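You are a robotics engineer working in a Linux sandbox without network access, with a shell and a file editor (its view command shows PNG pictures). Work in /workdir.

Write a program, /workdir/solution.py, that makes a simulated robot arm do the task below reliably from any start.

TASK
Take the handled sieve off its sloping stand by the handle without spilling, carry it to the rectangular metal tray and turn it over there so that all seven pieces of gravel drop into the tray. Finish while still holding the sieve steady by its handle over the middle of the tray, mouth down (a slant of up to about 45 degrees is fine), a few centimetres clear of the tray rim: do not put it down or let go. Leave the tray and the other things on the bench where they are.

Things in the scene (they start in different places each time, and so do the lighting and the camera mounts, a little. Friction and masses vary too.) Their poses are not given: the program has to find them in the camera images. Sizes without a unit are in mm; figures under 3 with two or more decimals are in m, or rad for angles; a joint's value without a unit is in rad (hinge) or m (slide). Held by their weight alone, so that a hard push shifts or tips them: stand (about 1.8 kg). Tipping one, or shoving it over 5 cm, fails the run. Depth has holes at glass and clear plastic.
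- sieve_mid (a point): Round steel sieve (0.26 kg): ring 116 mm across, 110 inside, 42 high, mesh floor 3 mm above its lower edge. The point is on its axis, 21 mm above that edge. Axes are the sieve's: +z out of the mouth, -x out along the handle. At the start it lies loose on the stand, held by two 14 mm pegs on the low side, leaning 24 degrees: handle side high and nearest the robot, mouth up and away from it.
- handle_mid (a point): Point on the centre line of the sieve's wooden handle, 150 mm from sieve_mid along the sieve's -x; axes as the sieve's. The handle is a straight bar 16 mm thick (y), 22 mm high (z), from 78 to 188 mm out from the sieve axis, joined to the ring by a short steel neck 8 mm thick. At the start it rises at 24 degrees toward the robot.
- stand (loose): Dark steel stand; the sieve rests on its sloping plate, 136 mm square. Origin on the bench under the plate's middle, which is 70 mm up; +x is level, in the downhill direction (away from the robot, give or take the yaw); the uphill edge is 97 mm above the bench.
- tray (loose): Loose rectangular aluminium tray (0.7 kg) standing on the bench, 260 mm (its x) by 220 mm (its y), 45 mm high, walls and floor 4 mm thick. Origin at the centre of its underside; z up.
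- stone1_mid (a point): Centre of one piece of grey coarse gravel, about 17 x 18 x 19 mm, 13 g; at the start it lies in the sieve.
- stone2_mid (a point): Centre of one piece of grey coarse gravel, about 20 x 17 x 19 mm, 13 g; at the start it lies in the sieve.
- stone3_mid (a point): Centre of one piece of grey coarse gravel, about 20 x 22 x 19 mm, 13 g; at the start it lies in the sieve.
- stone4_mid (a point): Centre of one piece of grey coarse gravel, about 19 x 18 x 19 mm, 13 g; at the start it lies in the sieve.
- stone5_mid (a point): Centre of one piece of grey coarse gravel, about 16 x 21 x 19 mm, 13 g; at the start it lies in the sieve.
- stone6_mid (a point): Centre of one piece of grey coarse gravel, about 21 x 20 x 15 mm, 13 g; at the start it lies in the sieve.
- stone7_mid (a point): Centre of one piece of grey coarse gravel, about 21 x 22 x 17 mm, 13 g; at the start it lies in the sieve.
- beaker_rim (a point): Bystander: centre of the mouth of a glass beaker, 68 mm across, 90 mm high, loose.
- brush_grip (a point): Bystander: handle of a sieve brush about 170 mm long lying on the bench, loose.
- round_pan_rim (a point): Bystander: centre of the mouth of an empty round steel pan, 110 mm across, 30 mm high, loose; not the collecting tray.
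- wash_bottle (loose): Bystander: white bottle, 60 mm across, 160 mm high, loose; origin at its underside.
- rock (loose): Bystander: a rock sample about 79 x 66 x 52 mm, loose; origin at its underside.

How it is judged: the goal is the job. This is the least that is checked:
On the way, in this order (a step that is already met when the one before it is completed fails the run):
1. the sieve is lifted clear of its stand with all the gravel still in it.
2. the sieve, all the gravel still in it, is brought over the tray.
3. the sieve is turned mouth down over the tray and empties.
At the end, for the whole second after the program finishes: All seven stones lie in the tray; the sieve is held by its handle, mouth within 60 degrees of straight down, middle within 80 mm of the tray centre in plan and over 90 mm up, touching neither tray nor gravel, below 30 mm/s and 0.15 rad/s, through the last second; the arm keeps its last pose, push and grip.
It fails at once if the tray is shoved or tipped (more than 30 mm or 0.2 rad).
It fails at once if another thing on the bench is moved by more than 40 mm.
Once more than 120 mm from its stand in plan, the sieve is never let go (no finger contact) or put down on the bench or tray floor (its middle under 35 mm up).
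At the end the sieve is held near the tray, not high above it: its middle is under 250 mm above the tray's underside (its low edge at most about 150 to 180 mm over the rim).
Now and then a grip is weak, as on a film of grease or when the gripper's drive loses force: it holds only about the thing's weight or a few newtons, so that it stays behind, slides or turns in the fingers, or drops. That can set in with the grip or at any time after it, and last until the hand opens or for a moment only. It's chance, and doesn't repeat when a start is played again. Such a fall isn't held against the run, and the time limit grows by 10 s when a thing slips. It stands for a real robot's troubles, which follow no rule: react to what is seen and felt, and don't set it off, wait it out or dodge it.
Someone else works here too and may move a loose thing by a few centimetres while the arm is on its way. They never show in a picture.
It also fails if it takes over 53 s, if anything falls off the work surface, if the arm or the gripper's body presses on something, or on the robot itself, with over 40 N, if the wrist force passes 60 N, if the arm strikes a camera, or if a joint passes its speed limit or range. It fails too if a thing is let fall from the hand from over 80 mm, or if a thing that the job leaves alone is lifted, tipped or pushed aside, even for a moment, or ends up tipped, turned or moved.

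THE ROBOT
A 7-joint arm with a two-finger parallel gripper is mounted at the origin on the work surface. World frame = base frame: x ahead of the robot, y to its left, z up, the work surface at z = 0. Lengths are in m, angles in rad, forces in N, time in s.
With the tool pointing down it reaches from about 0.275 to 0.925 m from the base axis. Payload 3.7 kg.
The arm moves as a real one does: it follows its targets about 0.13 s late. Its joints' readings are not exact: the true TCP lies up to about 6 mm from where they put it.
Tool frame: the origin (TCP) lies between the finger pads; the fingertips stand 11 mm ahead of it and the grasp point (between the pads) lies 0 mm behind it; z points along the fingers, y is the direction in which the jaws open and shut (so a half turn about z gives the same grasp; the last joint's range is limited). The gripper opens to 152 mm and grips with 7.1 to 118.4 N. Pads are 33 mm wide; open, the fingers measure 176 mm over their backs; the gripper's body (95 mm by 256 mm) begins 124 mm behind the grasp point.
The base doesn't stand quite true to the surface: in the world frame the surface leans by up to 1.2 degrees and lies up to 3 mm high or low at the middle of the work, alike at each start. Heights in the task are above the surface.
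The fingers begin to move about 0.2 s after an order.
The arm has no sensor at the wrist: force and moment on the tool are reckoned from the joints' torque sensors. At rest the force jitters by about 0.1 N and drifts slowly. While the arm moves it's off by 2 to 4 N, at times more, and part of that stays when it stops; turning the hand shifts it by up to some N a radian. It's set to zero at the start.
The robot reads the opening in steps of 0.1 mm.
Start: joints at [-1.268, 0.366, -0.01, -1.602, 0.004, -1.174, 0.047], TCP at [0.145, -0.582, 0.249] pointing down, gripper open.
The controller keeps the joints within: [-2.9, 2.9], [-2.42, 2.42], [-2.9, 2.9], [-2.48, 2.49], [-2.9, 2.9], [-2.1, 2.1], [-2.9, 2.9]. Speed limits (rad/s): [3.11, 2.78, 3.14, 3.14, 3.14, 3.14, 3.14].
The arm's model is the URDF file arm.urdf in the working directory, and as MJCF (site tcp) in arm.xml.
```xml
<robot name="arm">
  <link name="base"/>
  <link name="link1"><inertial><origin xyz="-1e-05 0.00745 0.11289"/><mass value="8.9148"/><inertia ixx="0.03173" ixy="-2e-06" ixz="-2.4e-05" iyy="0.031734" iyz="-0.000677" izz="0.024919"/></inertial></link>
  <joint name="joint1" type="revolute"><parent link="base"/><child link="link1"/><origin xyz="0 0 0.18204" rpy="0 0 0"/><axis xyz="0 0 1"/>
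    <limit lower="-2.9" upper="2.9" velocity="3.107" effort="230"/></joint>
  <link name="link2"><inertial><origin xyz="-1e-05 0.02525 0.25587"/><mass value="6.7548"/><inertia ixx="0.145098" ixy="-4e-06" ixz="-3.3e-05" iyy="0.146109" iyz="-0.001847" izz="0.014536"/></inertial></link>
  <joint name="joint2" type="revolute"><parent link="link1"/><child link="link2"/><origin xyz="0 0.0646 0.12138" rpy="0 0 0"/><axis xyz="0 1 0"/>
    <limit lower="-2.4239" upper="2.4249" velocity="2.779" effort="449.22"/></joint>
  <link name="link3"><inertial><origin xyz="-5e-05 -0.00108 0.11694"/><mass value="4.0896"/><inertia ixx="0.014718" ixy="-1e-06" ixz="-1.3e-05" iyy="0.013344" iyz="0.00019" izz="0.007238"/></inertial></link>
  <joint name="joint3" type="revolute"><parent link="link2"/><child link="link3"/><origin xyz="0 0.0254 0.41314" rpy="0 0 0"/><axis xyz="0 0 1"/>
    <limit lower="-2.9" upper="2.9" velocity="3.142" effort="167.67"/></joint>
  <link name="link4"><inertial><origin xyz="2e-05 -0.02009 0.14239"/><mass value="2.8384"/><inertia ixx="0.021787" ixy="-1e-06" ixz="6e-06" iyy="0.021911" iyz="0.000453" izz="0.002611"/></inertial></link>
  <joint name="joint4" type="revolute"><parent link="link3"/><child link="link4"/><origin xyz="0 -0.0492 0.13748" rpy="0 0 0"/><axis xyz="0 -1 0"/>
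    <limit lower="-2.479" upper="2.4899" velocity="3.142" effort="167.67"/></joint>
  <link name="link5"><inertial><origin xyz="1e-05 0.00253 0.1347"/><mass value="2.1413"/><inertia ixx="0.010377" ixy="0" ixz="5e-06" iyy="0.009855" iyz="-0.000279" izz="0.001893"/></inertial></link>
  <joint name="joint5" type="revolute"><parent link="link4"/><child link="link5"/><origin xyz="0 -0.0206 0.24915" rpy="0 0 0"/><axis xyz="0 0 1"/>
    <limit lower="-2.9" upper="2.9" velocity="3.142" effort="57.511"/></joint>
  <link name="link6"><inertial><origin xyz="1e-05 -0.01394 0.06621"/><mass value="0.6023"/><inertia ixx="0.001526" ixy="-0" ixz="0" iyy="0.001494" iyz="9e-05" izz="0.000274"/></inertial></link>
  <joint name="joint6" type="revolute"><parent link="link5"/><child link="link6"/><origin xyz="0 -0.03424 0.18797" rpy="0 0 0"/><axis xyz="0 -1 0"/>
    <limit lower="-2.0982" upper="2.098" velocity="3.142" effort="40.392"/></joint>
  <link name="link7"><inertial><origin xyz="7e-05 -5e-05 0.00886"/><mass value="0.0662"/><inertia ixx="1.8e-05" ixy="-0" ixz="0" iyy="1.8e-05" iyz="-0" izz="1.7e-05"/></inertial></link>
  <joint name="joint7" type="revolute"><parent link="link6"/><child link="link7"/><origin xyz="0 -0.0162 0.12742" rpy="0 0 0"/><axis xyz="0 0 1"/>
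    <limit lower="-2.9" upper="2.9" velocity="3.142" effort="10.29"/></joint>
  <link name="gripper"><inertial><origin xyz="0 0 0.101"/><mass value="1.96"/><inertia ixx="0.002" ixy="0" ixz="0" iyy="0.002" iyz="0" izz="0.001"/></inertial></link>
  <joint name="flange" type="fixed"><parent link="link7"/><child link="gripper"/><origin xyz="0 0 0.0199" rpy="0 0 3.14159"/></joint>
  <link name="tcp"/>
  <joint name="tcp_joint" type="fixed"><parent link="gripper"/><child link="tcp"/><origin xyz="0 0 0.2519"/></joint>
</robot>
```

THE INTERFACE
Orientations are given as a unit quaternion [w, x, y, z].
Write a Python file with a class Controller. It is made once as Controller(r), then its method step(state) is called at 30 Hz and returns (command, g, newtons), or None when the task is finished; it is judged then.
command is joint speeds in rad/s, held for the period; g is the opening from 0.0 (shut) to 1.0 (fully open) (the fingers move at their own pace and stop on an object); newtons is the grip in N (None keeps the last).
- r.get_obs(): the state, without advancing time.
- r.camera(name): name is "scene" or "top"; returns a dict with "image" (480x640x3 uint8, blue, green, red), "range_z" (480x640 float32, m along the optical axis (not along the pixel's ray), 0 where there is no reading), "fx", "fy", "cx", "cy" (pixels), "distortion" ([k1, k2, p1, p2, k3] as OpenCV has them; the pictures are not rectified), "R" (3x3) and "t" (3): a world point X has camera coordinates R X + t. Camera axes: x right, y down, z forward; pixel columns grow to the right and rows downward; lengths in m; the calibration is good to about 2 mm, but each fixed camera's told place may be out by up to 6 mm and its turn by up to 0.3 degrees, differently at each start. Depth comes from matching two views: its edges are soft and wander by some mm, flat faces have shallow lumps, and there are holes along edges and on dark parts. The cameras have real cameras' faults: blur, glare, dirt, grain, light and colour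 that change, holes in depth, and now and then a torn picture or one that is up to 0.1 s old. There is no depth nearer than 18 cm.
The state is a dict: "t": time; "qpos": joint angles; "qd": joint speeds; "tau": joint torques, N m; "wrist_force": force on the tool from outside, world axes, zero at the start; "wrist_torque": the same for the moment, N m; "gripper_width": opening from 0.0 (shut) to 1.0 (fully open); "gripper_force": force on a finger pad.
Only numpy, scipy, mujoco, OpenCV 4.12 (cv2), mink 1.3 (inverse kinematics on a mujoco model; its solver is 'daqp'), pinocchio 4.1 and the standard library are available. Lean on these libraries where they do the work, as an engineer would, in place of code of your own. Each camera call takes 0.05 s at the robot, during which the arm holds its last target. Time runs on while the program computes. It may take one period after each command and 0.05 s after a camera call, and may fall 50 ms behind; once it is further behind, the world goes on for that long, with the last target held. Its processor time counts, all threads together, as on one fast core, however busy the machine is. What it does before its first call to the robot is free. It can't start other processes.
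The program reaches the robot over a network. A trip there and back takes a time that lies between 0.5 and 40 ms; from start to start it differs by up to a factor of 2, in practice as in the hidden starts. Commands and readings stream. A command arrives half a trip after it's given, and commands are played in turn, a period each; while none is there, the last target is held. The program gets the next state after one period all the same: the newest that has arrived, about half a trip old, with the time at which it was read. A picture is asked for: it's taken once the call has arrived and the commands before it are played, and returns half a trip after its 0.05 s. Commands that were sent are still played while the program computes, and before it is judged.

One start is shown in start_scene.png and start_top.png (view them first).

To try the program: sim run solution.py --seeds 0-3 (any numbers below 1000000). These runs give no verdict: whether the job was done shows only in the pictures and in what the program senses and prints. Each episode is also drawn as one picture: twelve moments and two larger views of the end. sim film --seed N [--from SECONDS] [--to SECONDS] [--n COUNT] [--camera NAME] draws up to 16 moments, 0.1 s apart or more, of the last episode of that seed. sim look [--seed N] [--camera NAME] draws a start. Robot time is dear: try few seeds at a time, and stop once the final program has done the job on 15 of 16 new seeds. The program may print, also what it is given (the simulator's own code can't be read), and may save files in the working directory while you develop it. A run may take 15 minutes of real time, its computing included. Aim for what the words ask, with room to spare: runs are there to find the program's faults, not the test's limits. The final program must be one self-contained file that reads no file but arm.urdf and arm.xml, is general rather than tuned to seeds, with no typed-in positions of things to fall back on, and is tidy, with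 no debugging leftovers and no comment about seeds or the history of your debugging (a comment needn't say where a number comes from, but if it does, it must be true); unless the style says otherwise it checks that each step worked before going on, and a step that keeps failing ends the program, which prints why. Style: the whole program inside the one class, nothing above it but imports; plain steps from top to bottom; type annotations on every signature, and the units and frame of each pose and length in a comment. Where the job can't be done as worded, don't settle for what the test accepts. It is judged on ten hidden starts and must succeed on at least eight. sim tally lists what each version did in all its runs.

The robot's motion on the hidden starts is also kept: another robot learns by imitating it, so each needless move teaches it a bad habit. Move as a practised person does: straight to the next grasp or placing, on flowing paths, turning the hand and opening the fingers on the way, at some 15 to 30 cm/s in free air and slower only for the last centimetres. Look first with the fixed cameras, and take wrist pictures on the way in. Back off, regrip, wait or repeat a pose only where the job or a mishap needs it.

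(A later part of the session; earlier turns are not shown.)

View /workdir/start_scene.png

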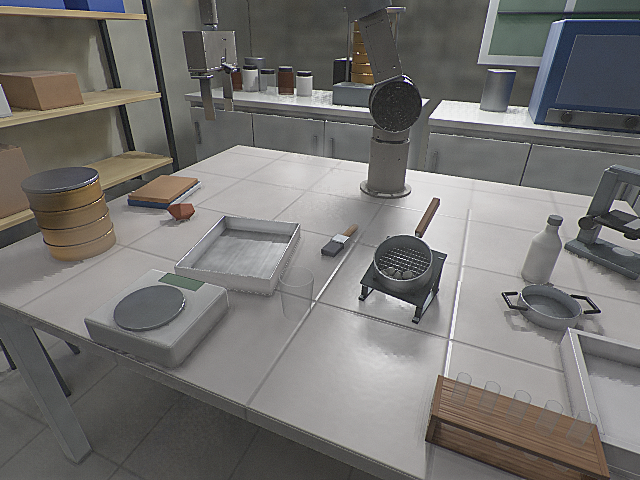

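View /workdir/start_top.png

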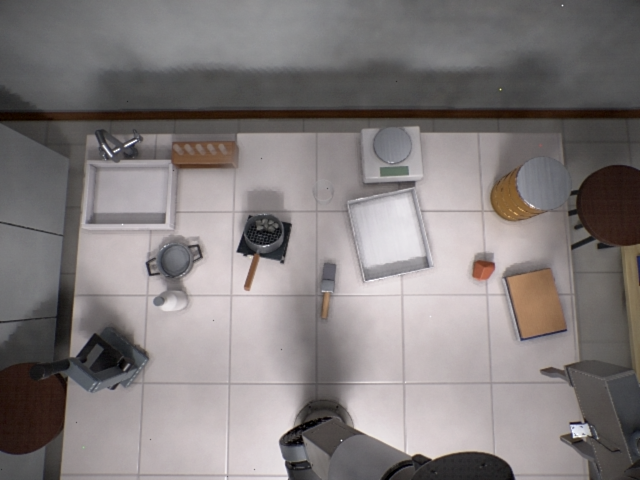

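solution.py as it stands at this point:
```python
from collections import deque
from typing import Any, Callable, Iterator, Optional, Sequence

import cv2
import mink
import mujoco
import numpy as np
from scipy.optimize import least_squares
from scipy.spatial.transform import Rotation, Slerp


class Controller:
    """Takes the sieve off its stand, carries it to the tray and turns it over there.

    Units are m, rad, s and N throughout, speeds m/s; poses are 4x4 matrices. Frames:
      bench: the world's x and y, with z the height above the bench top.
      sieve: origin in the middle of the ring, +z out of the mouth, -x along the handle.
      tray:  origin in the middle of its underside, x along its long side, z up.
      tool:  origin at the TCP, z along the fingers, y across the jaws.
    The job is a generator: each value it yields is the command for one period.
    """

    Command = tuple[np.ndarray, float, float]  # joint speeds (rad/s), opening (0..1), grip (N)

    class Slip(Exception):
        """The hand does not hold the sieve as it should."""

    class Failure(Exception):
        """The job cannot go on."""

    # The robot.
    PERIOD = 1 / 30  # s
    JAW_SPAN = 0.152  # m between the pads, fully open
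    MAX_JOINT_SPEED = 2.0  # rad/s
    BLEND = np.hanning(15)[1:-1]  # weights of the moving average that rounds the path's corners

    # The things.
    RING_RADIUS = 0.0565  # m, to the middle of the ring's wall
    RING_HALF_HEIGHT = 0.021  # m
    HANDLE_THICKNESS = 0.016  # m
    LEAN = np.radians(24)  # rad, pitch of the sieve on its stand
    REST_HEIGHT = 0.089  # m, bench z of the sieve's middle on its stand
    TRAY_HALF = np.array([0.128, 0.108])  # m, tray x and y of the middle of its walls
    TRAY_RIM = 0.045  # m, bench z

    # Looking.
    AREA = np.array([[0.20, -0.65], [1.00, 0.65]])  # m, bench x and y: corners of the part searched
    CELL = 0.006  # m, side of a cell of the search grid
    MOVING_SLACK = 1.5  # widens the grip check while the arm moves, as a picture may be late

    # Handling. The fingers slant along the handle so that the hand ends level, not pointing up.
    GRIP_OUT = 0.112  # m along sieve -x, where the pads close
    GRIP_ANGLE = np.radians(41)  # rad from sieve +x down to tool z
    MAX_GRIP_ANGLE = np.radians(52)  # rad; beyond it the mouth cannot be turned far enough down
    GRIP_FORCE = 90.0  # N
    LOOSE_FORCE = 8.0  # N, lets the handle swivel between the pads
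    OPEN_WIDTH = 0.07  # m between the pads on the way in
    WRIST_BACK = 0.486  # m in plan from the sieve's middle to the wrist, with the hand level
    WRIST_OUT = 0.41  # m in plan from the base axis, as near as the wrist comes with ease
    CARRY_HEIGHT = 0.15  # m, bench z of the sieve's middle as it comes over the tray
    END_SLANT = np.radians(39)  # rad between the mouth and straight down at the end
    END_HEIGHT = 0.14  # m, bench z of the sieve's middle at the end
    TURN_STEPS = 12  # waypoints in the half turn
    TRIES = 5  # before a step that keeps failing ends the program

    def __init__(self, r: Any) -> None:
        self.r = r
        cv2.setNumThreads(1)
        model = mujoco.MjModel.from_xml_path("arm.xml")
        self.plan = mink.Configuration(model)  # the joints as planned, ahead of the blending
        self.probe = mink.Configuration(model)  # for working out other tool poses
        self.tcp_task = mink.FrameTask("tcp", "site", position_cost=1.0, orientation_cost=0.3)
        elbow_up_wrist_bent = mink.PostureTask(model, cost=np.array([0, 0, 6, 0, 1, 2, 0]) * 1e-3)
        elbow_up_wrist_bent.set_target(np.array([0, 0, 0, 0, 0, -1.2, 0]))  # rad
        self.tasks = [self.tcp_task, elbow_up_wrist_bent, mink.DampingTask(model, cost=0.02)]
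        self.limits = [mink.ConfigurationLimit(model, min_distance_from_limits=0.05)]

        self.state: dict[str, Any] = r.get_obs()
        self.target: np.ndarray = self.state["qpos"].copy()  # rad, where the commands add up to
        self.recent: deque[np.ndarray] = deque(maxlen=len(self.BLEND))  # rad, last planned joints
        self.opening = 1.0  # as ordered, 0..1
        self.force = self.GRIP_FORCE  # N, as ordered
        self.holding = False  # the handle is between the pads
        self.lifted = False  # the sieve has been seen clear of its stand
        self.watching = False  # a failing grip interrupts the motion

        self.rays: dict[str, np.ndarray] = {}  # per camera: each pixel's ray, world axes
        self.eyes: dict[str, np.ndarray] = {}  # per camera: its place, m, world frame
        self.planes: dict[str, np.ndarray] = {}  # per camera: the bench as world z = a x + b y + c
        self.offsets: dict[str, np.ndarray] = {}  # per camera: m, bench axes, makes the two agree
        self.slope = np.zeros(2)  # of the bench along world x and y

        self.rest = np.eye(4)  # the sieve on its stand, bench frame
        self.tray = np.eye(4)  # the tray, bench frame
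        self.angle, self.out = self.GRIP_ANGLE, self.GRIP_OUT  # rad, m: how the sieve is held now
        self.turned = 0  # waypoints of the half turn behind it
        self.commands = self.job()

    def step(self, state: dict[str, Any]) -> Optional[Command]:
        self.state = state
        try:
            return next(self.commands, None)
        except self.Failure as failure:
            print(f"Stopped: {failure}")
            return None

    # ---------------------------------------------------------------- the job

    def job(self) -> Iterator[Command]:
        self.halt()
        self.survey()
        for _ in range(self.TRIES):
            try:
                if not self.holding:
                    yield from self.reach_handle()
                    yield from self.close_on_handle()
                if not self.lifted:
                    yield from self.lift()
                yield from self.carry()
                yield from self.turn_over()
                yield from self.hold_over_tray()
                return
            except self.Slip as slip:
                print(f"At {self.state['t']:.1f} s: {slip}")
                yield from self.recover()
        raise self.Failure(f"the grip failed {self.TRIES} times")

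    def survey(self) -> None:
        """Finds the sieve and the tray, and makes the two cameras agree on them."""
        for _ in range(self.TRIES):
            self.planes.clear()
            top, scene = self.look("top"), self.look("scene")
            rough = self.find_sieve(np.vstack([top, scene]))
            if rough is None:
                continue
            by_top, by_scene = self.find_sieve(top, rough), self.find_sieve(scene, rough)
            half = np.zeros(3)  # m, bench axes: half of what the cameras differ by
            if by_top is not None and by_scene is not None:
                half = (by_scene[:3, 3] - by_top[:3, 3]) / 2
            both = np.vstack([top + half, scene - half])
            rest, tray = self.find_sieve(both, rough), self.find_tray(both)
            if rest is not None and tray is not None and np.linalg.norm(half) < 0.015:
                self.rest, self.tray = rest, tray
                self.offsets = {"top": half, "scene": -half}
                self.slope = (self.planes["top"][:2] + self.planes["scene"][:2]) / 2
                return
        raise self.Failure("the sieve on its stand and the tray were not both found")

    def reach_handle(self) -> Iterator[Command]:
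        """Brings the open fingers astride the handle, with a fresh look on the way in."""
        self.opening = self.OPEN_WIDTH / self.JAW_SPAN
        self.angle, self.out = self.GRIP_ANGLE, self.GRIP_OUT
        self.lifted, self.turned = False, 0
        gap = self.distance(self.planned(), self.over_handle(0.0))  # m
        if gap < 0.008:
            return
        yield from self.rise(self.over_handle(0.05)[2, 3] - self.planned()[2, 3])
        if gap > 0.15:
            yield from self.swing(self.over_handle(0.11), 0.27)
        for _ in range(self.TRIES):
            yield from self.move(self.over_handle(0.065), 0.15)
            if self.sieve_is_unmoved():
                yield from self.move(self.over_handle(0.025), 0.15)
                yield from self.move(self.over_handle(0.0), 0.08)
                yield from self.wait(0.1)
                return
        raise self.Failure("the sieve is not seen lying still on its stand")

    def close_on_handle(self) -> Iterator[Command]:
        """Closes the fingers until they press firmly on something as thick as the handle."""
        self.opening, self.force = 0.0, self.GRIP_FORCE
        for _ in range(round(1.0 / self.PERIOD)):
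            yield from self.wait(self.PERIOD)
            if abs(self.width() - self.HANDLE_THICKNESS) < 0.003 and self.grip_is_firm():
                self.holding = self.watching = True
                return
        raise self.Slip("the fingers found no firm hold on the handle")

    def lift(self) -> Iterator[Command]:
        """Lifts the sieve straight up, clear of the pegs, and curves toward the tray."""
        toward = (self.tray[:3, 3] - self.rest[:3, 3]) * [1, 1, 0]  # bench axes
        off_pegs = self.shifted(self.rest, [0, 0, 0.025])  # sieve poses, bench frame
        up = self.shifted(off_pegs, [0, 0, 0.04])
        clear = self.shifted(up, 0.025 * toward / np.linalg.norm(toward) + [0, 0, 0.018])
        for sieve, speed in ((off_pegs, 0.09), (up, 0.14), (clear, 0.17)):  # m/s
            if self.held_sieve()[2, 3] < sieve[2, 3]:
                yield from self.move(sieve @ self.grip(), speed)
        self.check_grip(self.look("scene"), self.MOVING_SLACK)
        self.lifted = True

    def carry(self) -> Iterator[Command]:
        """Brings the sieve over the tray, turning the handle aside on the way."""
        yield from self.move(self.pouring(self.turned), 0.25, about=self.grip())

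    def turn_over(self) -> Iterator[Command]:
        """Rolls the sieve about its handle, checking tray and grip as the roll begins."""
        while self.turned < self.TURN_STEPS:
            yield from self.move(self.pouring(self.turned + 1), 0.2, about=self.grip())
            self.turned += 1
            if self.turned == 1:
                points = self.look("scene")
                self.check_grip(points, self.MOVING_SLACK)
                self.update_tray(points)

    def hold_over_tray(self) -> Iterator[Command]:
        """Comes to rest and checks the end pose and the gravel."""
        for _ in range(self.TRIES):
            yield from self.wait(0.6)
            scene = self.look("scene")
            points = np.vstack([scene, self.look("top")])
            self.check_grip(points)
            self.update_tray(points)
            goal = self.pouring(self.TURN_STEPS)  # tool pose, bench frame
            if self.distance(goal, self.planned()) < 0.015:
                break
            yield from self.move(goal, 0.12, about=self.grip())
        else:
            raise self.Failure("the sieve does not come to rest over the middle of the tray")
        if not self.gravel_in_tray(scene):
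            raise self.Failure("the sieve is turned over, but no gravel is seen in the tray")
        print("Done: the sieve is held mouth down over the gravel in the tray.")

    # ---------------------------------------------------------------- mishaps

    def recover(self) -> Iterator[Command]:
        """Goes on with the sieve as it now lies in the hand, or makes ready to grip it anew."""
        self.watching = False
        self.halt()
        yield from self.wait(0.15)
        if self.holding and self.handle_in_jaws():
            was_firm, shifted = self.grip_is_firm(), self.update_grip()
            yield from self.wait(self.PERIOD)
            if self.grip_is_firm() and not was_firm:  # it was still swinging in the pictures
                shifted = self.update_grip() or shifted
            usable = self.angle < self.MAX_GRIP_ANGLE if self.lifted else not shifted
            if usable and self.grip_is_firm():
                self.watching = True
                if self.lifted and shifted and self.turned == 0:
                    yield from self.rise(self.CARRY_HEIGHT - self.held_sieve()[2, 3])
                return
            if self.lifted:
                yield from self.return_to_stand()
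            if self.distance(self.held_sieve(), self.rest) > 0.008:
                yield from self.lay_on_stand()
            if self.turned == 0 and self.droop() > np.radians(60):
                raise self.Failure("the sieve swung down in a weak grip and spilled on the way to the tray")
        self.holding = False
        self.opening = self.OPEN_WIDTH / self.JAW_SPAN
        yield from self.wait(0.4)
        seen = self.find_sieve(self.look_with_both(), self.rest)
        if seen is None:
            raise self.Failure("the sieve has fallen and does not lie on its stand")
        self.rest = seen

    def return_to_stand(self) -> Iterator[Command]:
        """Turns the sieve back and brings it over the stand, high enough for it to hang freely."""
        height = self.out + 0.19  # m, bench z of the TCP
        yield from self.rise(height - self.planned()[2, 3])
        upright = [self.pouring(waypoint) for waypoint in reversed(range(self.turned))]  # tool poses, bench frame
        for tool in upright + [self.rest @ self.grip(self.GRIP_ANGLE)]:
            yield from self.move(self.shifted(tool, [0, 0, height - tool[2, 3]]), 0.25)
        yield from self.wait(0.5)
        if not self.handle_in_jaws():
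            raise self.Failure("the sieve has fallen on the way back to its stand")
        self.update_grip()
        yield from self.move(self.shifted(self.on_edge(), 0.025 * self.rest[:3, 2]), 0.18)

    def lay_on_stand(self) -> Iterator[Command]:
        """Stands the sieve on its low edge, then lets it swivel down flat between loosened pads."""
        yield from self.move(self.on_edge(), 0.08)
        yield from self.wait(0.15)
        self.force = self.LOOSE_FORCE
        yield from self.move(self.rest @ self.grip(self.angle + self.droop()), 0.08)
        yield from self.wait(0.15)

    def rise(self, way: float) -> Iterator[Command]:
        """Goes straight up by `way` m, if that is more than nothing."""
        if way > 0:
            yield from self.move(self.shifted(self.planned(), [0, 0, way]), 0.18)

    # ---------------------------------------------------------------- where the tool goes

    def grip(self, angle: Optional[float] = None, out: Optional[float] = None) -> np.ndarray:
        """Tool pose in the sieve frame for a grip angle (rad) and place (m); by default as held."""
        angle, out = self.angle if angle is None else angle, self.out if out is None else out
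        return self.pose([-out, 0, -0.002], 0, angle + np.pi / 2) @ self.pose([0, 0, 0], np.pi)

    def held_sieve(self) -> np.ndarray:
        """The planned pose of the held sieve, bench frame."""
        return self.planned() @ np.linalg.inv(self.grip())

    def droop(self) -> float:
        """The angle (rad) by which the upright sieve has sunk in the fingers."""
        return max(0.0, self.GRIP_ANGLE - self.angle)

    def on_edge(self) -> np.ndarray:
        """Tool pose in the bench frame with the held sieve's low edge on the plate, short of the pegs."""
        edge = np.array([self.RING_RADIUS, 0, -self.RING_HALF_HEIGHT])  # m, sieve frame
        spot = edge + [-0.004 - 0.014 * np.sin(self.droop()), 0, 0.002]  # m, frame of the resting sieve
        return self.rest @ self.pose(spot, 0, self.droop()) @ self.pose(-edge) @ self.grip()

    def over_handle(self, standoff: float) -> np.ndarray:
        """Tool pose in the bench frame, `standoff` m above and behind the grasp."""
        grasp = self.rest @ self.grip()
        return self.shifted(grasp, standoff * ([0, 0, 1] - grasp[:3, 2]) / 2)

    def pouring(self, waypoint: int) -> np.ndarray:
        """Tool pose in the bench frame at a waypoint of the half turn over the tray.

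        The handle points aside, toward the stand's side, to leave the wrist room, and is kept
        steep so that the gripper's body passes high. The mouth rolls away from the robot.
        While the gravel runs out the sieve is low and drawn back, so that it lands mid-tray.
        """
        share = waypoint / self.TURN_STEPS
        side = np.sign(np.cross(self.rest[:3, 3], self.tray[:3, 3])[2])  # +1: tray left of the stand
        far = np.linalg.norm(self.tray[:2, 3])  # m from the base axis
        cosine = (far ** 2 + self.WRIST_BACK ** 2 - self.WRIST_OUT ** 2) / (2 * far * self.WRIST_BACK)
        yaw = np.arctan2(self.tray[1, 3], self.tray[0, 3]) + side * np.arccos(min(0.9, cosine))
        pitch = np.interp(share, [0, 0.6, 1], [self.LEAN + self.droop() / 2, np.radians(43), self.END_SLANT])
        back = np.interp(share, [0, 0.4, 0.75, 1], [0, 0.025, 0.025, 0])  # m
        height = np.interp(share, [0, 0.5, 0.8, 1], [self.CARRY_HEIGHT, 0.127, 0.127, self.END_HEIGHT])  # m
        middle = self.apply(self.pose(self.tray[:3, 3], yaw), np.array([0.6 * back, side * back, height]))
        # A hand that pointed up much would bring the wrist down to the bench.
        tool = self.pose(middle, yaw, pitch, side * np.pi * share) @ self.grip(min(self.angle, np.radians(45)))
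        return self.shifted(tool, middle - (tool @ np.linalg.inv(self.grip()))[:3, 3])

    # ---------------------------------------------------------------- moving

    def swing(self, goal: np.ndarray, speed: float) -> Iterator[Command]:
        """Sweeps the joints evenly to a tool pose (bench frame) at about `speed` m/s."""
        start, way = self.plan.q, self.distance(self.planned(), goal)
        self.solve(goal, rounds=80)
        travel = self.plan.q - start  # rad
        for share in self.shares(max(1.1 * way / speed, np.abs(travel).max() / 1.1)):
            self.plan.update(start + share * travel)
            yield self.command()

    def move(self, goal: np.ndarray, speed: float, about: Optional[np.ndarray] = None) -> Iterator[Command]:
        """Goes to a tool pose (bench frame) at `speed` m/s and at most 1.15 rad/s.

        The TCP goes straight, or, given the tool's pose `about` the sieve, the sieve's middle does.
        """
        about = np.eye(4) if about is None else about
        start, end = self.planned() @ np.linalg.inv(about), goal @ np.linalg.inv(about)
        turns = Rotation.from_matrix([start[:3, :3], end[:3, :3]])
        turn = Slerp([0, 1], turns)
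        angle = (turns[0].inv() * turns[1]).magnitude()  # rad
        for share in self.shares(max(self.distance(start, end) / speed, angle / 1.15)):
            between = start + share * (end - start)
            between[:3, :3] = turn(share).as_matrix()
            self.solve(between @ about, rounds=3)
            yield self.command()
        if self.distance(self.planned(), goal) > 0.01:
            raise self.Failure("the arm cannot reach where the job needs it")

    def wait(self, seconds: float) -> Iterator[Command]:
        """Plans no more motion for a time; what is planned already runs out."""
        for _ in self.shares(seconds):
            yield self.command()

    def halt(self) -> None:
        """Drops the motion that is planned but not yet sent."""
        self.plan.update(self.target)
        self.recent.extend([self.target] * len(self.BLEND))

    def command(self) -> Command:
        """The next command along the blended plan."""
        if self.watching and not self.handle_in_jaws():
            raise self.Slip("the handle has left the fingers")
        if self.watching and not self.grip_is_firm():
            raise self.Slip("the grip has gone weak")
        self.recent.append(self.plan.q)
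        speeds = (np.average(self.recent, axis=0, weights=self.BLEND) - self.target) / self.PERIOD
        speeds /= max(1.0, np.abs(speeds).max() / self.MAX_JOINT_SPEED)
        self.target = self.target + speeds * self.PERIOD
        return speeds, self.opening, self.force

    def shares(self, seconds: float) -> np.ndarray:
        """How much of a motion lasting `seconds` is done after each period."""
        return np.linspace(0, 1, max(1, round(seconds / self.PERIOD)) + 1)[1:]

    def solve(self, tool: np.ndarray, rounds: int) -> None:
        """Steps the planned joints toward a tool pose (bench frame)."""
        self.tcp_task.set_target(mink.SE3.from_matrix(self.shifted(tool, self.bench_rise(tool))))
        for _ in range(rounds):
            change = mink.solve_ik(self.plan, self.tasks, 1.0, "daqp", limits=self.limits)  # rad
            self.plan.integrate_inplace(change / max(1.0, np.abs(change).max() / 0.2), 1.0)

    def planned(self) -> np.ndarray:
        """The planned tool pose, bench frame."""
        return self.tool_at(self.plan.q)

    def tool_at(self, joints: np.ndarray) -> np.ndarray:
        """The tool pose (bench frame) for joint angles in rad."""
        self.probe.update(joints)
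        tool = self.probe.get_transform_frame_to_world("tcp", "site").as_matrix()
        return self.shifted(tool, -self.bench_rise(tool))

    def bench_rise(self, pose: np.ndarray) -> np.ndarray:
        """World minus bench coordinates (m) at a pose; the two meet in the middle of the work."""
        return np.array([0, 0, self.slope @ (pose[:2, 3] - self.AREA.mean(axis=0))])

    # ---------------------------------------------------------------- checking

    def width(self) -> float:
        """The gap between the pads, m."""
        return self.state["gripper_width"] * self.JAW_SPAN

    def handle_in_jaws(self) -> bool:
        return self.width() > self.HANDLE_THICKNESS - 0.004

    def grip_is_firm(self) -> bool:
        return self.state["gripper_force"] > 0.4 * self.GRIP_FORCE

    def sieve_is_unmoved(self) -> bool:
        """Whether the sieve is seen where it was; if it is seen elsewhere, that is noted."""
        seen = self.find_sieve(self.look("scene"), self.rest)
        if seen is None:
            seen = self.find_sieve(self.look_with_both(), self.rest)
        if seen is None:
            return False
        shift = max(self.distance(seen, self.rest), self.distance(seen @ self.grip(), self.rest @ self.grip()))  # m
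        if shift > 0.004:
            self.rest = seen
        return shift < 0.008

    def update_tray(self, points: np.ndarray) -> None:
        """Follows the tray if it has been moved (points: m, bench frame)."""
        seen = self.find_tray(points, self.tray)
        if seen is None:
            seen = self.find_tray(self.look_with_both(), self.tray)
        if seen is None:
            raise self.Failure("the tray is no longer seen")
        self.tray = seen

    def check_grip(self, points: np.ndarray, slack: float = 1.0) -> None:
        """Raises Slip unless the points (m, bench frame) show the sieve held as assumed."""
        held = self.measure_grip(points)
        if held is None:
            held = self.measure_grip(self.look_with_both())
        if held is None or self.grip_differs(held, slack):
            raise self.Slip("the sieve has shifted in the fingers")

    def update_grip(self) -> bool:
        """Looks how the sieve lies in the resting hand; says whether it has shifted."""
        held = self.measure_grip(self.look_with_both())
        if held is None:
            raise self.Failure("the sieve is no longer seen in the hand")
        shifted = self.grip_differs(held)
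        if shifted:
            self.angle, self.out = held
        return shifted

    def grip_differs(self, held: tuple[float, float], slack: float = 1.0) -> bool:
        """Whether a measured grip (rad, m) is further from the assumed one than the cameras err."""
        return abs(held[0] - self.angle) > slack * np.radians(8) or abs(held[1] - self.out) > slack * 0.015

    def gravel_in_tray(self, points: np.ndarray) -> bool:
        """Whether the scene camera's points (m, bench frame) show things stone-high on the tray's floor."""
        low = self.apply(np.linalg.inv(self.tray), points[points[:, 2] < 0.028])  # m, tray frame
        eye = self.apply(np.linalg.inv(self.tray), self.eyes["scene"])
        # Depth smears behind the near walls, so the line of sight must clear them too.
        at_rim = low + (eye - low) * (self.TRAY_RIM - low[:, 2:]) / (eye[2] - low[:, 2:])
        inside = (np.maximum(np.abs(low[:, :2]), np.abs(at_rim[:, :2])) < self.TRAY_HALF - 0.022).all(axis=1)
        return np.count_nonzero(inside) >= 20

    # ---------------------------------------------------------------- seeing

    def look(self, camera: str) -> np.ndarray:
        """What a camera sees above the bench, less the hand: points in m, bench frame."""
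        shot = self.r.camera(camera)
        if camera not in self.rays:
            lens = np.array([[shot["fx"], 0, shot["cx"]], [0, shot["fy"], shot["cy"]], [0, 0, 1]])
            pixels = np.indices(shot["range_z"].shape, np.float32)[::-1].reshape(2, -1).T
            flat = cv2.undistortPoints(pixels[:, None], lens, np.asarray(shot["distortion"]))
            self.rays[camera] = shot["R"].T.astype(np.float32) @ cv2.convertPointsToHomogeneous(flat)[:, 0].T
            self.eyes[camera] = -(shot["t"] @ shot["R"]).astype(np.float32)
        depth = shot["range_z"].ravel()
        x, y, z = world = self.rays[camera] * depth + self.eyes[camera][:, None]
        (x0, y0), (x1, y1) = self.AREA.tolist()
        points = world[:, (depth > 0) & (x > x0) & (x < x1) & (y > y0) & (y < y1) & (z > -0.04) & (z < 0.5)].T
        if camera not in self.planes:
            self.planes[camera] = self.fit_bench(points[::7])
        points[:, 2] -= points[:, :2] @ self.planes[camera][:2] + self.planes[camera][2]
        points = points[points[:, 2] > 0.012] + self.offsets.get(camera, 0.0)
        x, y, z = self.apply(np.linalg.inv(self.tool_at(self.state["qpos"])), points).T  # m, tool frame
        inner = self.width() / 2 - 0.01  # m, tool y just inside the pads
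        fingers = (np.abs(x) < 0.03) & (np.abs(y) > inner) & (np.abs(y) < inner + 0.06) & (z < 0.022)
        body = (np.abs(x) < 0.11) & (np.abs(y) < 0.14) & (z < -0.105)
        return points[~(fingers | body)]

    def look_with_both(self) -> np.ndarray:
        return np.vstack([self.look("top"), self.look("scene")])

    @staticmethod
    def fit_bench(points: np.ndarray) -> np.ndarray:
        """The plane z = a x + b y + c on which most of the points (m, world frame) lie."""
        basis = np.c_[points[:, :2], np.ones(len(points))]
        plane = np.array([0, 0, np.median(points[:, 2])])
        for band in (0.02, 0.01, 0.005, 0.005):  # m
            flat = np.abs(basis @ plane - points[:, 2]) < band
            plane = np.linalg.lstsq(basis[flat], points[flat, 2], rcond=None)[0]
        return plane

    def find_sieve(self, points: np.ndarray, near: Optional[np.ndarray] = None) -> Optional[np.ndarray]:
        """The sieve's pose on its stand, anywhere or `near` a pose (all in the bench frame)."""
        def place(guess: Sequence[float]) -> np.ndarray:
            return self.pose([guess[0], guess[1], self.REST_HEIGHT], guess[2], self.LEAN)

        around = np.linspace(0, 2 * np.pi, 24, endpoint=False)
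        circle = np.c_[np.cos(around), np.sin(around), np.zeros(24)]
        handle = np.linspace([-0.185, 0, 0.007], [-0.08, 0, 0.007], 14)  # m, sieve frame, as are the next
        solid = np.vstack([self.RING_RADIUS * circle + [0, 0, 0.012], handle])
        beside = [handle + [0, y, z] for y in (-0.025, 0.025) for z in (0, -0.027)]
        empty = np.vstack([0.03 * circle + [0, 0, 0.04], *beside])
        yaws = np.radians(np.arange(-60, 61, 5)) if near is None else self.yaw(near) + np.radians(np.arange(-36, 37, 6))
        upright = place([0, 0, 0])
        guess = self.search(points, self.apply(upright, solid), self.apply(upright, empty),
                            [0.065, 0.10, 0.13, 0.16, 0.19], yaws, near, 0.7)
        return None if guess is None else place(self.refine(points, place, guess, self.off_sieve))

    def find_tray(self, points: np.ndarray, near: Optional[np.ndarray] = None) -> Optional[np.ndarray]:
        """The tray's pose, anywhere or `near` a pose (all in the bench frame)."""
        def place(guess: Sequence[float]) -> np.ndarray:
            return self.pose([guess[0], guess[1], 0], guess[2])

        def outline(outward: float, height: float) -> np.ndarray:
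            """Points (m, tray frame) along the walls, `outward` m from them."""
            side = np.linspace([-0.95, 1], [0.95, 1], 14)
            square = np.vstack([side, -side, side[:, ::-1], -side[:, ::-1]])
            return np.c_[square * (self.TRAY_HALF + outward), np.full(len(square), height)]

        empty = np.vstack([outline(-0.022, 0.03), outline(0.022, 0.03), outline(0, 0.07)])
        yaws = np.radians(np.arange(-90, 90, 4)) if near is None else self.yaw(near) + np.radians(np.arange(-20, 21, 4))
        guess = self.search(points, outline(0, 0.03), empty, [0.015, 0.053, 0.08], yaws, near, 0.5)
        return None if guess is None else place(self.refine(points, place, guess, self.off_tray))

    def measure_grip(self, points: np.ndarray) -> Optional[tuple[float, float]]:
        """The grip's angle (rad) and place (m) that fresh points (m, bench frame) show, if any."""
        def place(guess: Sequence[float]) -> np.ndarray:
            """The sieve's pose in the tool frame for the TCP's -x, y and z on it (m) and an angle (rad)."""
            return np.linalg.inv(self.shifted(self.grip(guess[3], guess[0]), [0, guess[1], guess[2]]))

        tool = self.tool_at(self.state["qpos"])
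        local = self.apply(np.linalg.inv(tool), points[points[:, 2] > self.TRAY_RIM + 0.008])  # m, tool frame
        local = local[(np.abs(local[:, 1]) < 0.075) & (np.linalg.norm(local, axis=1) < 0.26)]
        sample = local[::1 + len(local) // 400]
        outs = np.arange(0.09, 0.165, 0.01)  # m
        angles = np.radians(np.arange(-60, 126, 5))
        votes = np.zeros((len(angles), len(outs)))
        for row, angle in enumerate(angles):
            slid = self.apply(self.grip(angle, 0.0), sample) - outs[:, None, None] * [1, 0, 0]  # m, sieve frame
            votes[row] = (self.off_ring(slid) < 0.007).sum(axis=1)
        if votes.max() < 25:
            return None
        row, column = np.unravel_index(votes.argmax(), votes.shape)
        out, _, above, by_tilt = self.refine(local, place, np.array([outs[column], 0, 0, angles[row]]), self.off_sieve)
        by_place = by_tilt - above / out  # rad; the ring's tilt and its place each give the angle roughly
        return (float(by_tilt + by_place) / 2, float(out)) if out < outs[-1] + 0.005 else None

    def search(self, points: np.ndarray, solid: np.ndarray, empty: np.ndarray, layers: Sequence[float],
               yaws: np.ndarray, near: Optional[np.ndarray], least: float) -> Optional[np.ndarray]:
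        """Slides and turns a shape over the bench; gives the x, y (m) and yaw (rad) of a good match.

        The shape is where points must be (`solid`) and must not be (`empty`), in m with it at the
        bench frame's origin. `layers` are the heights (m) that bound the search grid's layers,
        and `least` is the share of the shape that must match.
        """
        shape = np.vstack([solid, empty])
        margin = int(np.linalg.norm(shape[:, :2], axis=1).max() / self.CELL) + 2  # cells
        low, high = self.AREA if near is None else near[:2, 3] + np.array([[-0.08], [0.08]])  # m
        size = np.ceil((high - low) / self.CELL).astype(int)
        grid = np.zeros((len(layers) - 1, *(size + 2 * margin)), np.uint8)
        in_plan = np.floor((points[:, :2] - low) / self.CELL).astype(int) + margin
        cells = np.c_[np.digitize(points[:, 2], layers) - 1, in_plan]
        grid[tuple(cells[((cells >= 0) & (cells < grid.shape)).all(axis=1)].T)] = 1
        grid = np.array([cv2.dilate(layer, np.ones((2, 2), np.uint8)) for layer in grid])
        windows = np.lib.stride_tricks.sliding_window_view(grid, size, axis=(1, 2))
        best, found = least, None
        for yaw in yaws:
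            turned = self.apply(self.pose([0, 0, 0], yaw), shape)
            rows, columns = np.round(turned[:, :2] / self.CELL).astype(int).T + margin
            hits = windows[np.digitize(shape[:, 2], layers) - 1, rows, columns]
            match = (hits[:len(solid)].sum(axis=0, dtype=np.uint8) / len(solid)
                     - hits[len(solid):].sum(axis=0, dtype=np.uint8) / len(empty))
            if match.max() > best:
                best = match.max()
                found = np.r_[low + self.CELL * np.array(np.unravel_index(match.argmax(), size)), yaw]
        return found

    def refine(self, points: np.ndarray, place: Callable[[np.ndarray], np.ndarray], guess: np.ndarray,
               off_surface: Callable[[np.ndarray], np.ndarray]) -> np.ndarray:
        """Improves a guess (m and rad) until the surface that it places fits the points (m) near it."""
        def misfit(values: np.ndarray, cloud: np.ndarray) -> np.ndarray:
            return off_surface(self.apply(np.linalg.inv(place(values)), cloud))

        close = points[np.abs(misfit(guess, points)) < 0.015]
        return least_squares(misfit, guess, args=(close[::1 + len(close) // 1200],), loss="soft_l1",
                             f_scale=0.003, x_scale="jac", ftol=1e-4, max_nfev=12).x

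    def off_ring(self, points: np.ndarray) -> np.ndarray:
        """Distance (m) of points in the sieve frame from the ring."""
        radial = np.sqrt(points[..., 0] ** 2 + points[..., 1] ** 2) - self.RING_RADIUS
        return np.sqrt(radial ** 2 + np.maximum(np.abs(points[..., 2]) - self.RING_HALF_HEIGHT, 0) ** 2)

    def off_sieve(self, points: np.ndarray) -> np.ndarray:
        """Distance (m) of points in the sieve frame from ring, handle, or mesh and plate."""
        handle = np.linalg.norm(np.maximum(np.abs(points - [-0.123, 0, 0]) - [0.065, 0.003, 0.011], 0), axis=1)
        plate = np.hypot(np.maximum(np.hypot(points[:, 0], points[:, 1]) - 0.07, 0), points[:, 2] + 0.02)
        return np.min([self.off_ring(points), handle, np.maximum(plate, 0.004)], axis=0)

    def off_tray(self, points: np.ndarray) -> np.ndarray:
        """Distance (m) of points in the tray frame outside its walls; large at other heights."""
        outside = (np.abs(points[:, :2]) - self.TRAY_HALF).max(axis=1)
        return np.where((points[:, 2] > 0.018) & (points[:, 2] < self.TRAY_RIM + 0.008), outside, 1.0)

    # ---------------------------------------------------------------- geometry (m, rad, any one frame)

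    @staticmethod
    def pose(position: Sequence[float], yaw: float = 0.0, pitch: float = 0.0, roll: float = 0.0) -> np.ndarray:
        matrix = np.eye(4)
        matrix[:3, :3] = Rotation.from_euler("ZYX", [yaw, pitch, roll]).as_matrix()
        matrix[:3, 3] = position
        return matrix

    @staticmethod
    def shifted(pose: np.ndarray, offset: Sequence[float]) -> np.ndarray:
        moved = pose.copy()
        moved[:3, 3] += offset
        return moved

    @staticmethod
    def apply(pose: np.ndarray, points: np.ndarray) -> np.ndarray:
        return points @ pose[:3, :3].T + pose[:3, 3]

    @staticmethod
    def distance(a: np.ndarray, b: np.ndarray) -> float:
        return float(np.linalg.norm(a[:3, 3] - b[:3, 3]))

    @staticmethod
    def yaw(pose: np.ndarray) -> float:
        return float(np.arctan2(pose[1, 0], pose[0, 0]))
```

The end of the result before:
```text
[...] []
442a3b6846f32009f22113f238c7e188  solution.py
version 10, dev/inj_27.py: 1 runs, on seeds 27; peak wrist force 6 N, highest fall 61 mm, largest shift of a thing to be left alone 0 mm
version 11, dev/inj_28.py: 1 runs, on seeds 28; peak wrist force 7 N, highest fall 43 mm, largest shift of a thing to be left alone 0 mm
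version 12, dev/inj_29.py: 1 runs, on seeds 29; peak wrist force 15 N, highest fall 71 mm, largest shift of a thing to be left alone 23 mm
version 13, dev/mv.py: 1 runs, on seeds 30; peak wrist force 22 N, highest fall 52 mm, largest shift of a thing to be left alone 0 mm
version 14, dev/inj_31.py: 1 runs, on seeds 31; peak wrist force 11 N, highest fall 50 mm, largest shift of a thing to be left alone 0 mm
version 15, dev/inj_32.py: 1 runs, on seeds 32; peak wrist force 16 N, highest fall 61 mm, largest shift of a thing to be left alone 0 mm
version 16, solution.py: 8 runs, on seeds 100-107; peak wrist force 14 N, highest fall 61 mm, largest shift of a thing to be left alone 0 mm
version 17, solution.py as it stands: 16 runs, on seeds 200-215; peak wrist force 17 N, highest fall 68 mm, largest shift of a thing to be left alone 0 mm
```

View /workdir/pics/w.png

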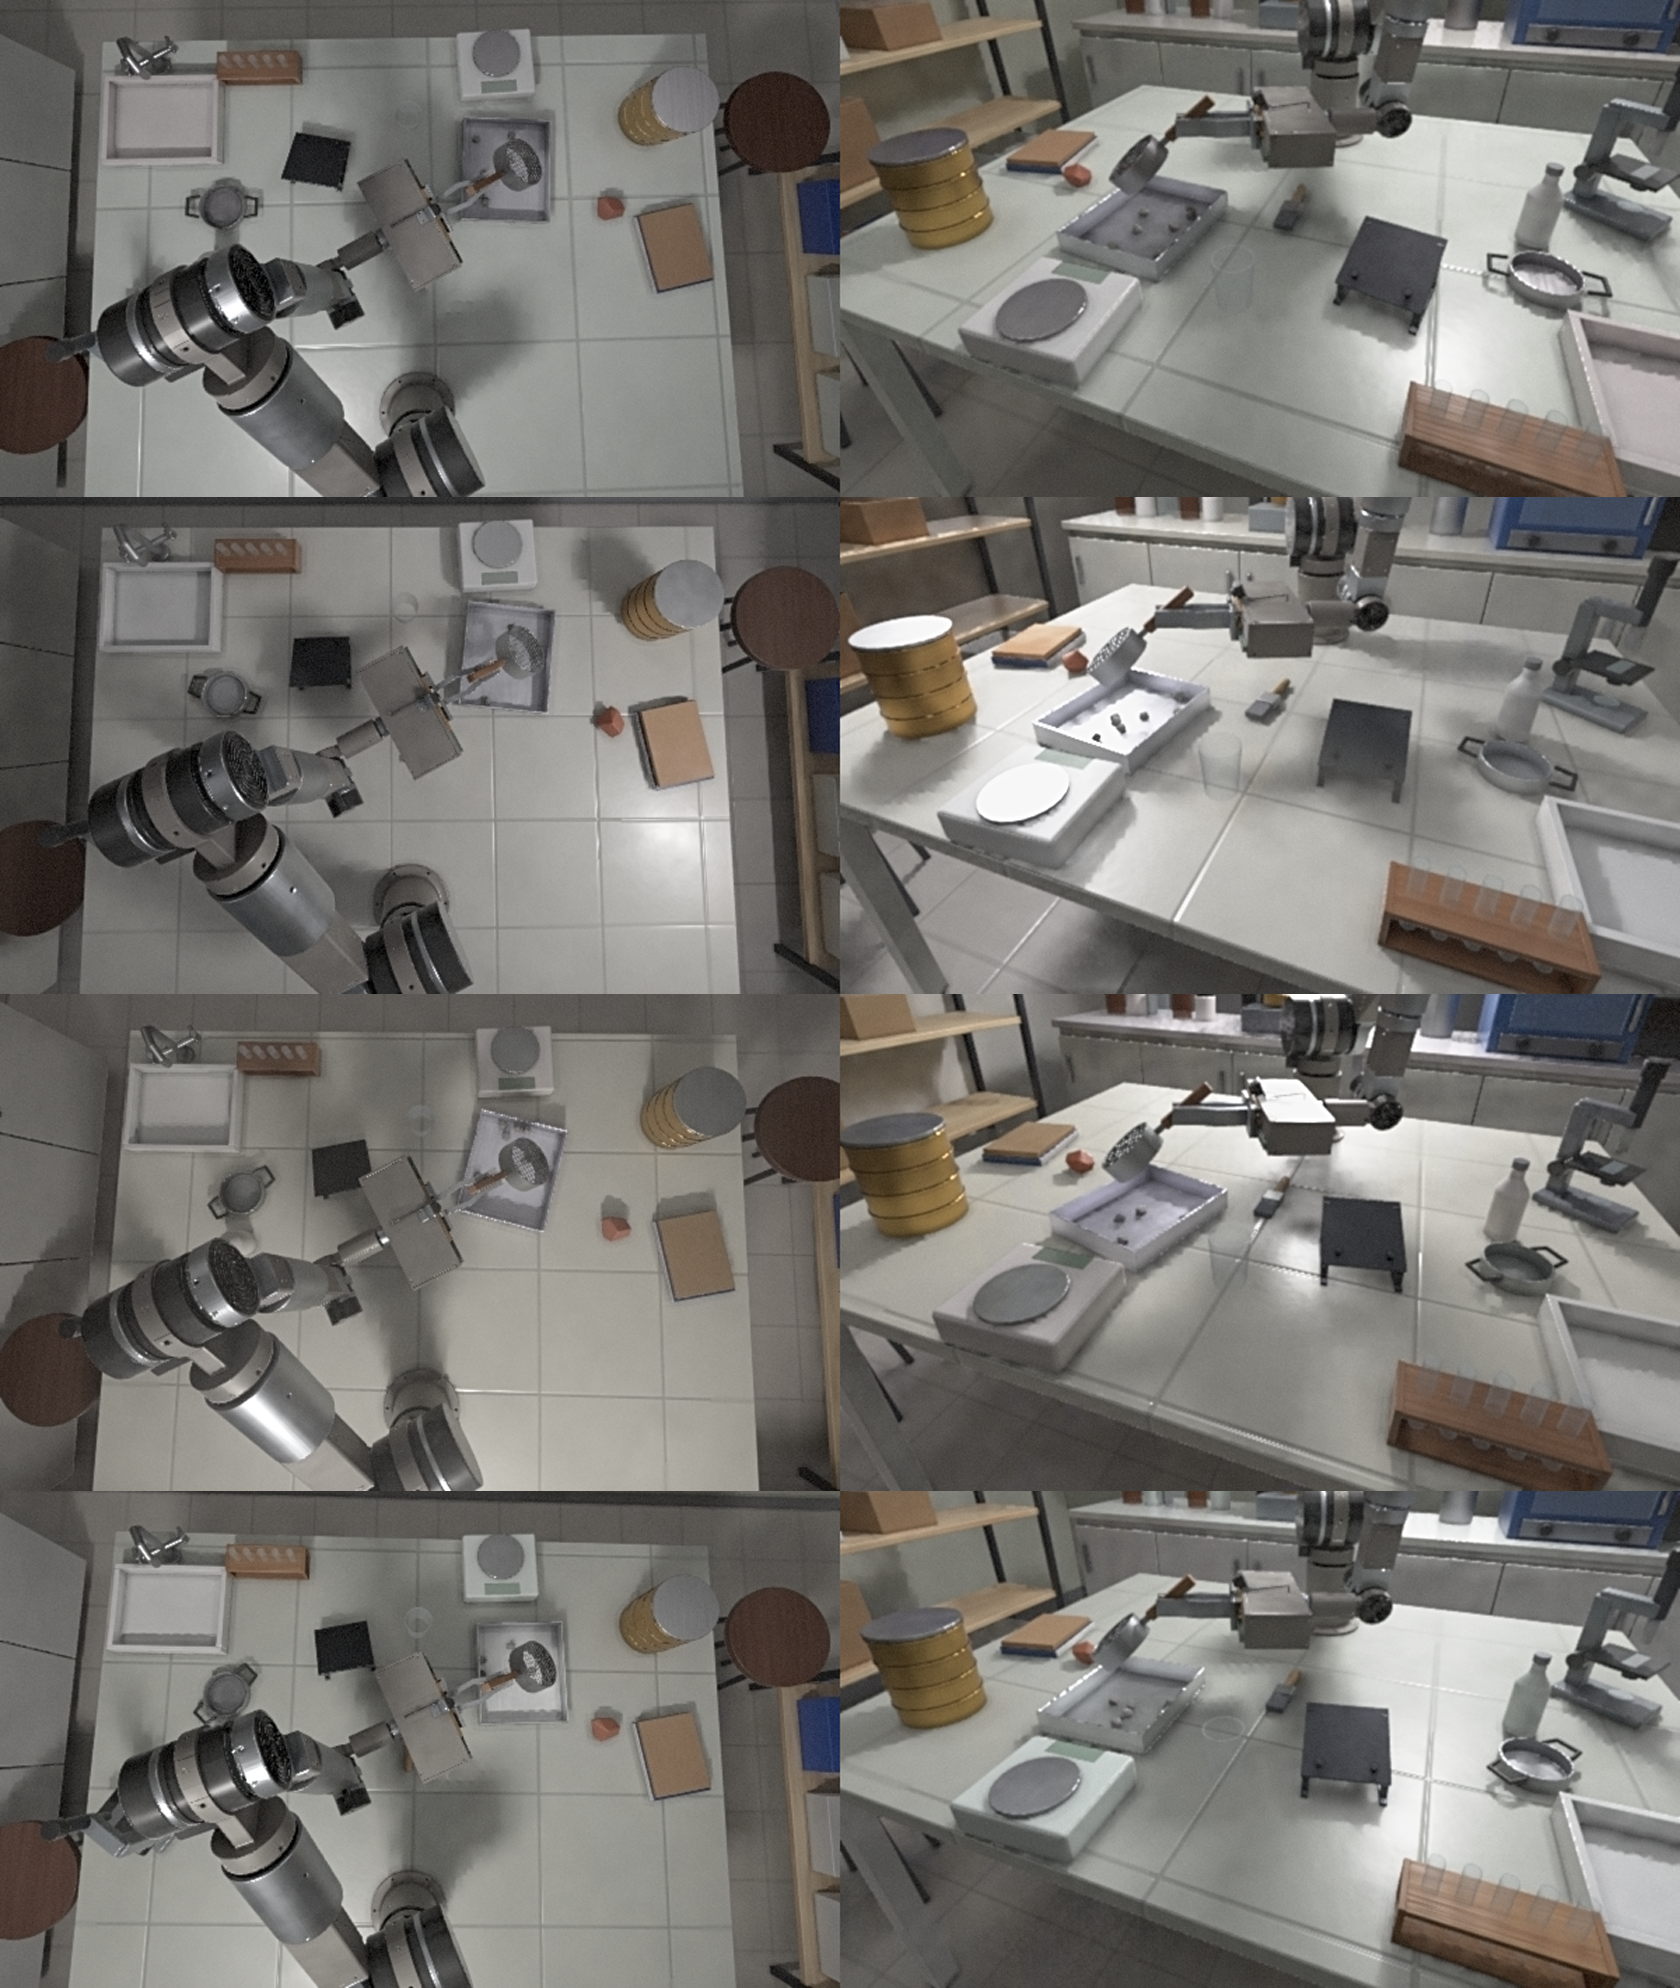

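```bash
cd /workdir; python3 - <<'E'
s=open('solution.py').read()
def rep(a,b):
    global s
    assert s.count(a)==1,(s.count(a),a)
    s=s.replace(a,b)
rep("np.interp(share, [0, 0.5, 0.8, 1], [self.CARRY_HEIGHT, 0.127, 0.127, self.END_HEIGHT])","np.interp(share, [0, 0.6, 0.92, 1], [self.CARRY_HEIGHT, 0.118, 0.118, self.END_HEIGHT])")
rep("END_HEIGHT = 0.14 ","END_HEIGHT = 0.134 ")
open('solution.py','w').write(s)
E
python3 dev/kin.py | cut -d' ' -f1-5,9-; sim run solution.py --seeds 300-307 | cut -c1-200 | grep -v -e drawn -e printed; sim tally | tail -1
```

```text
(0.52, 0.16, -25, 0.52, -0.16, T9.7 vq 1.08 vtcp 0.32 q4 -2.39 q6 -1.55..-0.59 q57 1.93 q3 0.05 body 0.105 wrist 0.192 stand 0.027 slant 39
(0.52, 0.16, 25, 0.69, -0.31, T10.0 vq 1.08 vtcp 0.32 q4 -2.43 q6 -1.60..-0.24 q57 2.09 q3 0.13 body 0.105 wrist 0.192 stand 0.017 slant 39
(0.53, 0.22, -25, 0.52, -0.16, T10.2 vq 1.08 vtcp 0.31 q4 -2.39 q6 -1.55..-0.65 q57 1.94 q3 0.05 body 0.105 wrist 0.192 stand 0.043 slant 39
(0.53, 0.22, 25, 0.69, -0.31, T10.5 vq 0.97 vtcp 0.32 q4 -2.43 q6 -1.60..-0.18 q57 2.09 q3 0.13 body 0.105 wrist 0.192 stand 0.026 slant 39
(0.7, 0.31, -25, 0.52, -0.16, T11.3 vq 1.08 vtcp 0.32 q4 -2.39 q6 -1.55..-0.75 q57 1.81 q3 0.05 body 0.105 wrist 0.192 stand 0.128 slant 39
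(0.7, 0.31, 25, 0.69, -0.31, T11.4 vq 0.97 vtcp 0.29 q4 -2.36 q6 -1.60..-0.30 q57 2.09 q3 0.13 body 0.105 wrist 0.192 stand 0.130 slant 39
(0.52, -0.16, -25, 0.52, 0.16, T8.7 vq 2.00 vtcp 0.29 q4 -2.43 q6 -1.65..-0.16 q57 1.57 q3 0.62 body 0.105 wrist 0.191 stand 0.027 slant 39
(0.52, -0.16, 25, 0.69, 0.31, T8.9 vq 0.96 vtcp 0.27 q4 -2.19 q6 -1.55..-0.66 q57 1.90 q3 0.07 body 0.105 wrist 0.191 stand 0.012 slant 39
(0.53, -0.22, -25, 0.52, 0.16, T8.6 vq 2.00 vtcp 0.27 q4 -2.43 q6 -1.65..-0.16 q57 1.57 q3 0.23 body 0.105 wrist 0.191 stand 0.037 slant 39
(0.53, -0.22, 25, 0.69, 0.31, T8.9 vq 0.98 vtcp 0.27 q4 -2.19 q6 -1.55..-0.67 q57 1.90 q3 0.07 body 0.105 wrist 0.191 stand 0.028 slant 39
(0.7, -0.31, -25, 0.52, 0.16, T9.3 vq 1.48 vtcp 0.27 q4 -2.17 q6 -1.65..-0.30 q57 1.58 q3 0.06 body 0.105 wrist 0.191 stand 0.125 slant 39
(0.7, -0.31, 25, 0.69, 0.31, T9.5 vq 0.96 vtcp 0.25 q4 -2.19 q6 -1.55..-0.69 q57 1.90 q3 0.07 body 0.105 wrist 0.191 stand 0.130 slant 39
seed 300: ran (11.28 s, 0.29 s of it while the program computed)
  peaks (forces smoothed over 0.04 s; joint_speed as a share of its limit): {'wrist_N': 6.95, 'joint_speed': 0.28}
    Done: the sieve is held mouth down over the gravel in the tray.
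seed 301: ran (11.58 s, 0.31 s of it while the program computed)
  peaks (forces smoothed over 0.04 s; joint_speed as a share of its limit): {'wrist_N': 6.36, 'joint_speed': 0.27}
    At 4.6 s: the sieve has shifted in the fingers
    Done: the sieve is held mouth down over the gravel in the tray.
seed 302: ran (11.34 s, 0.38 s of it while the program computed)
  peaks (forces smoothed over 0.04 s; joint_speed as a share of its limit): {'wrist_N': 8.59, 'joint_speed': 0.28}
    Done: the sieve is held mouth down over the gravel in the tray.
seed 303: ran (11.19 s, 0.17 s of it while the program computed)
  peaks (forces smoothed over 0.04 s; joint_speed as a share of its limit): {'wrist_N': 9.01, 'joint_speed': 0.27}
    Done: the sieve is held mouth down over the gravel in the tray.
seed 304: ran (12.88 s, 0.12 s of it while the program computed)
  peaks (forces smoothed over 0.04 s; joint_speed as a share of its limit): {'wrist_N': 11.32, 'joint_speed': 0.28}
    Done: the sieve is held mouth down over the gravel in the tray.
seed 305: ran (11.07 s, 0.12 s of it while the program computed)
  peaks (forces smoothed over 0.04 s; joint_speed as a share of its limit): {'wrist_N': 6.67, 'joint_speed': 0.28}
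    Done: the sieve is held mouth down over the gravel in the tray.
seed 306: ran (10.95 s, 0.12 s of it while the program computed)
  peaks (forces smoothed over 0.04 s; joint_speed as a share of its limit): {'wrist_N': 7.82, 'joint_speed': 0.27}
    Done: the sieve is held mouth down over the gravel in the tray.
seed 307: ran (12.96 s, 0.23 s of it while the program computed)
  peaks (forces smoothed over 0.04 s; joint_speed as a share of its limit): {'wrist_N': 6.25, 'joint_speed': 0.32}
    Done: the sieve is held mouth down over the gravel in the tray.
8 run
version 18, solution.py as it stands: 8 runs, on seeds 300-307; peak wrist force 11 N, highest fall 56 mm, largest shift of a thing to be left alone 0 mm
```

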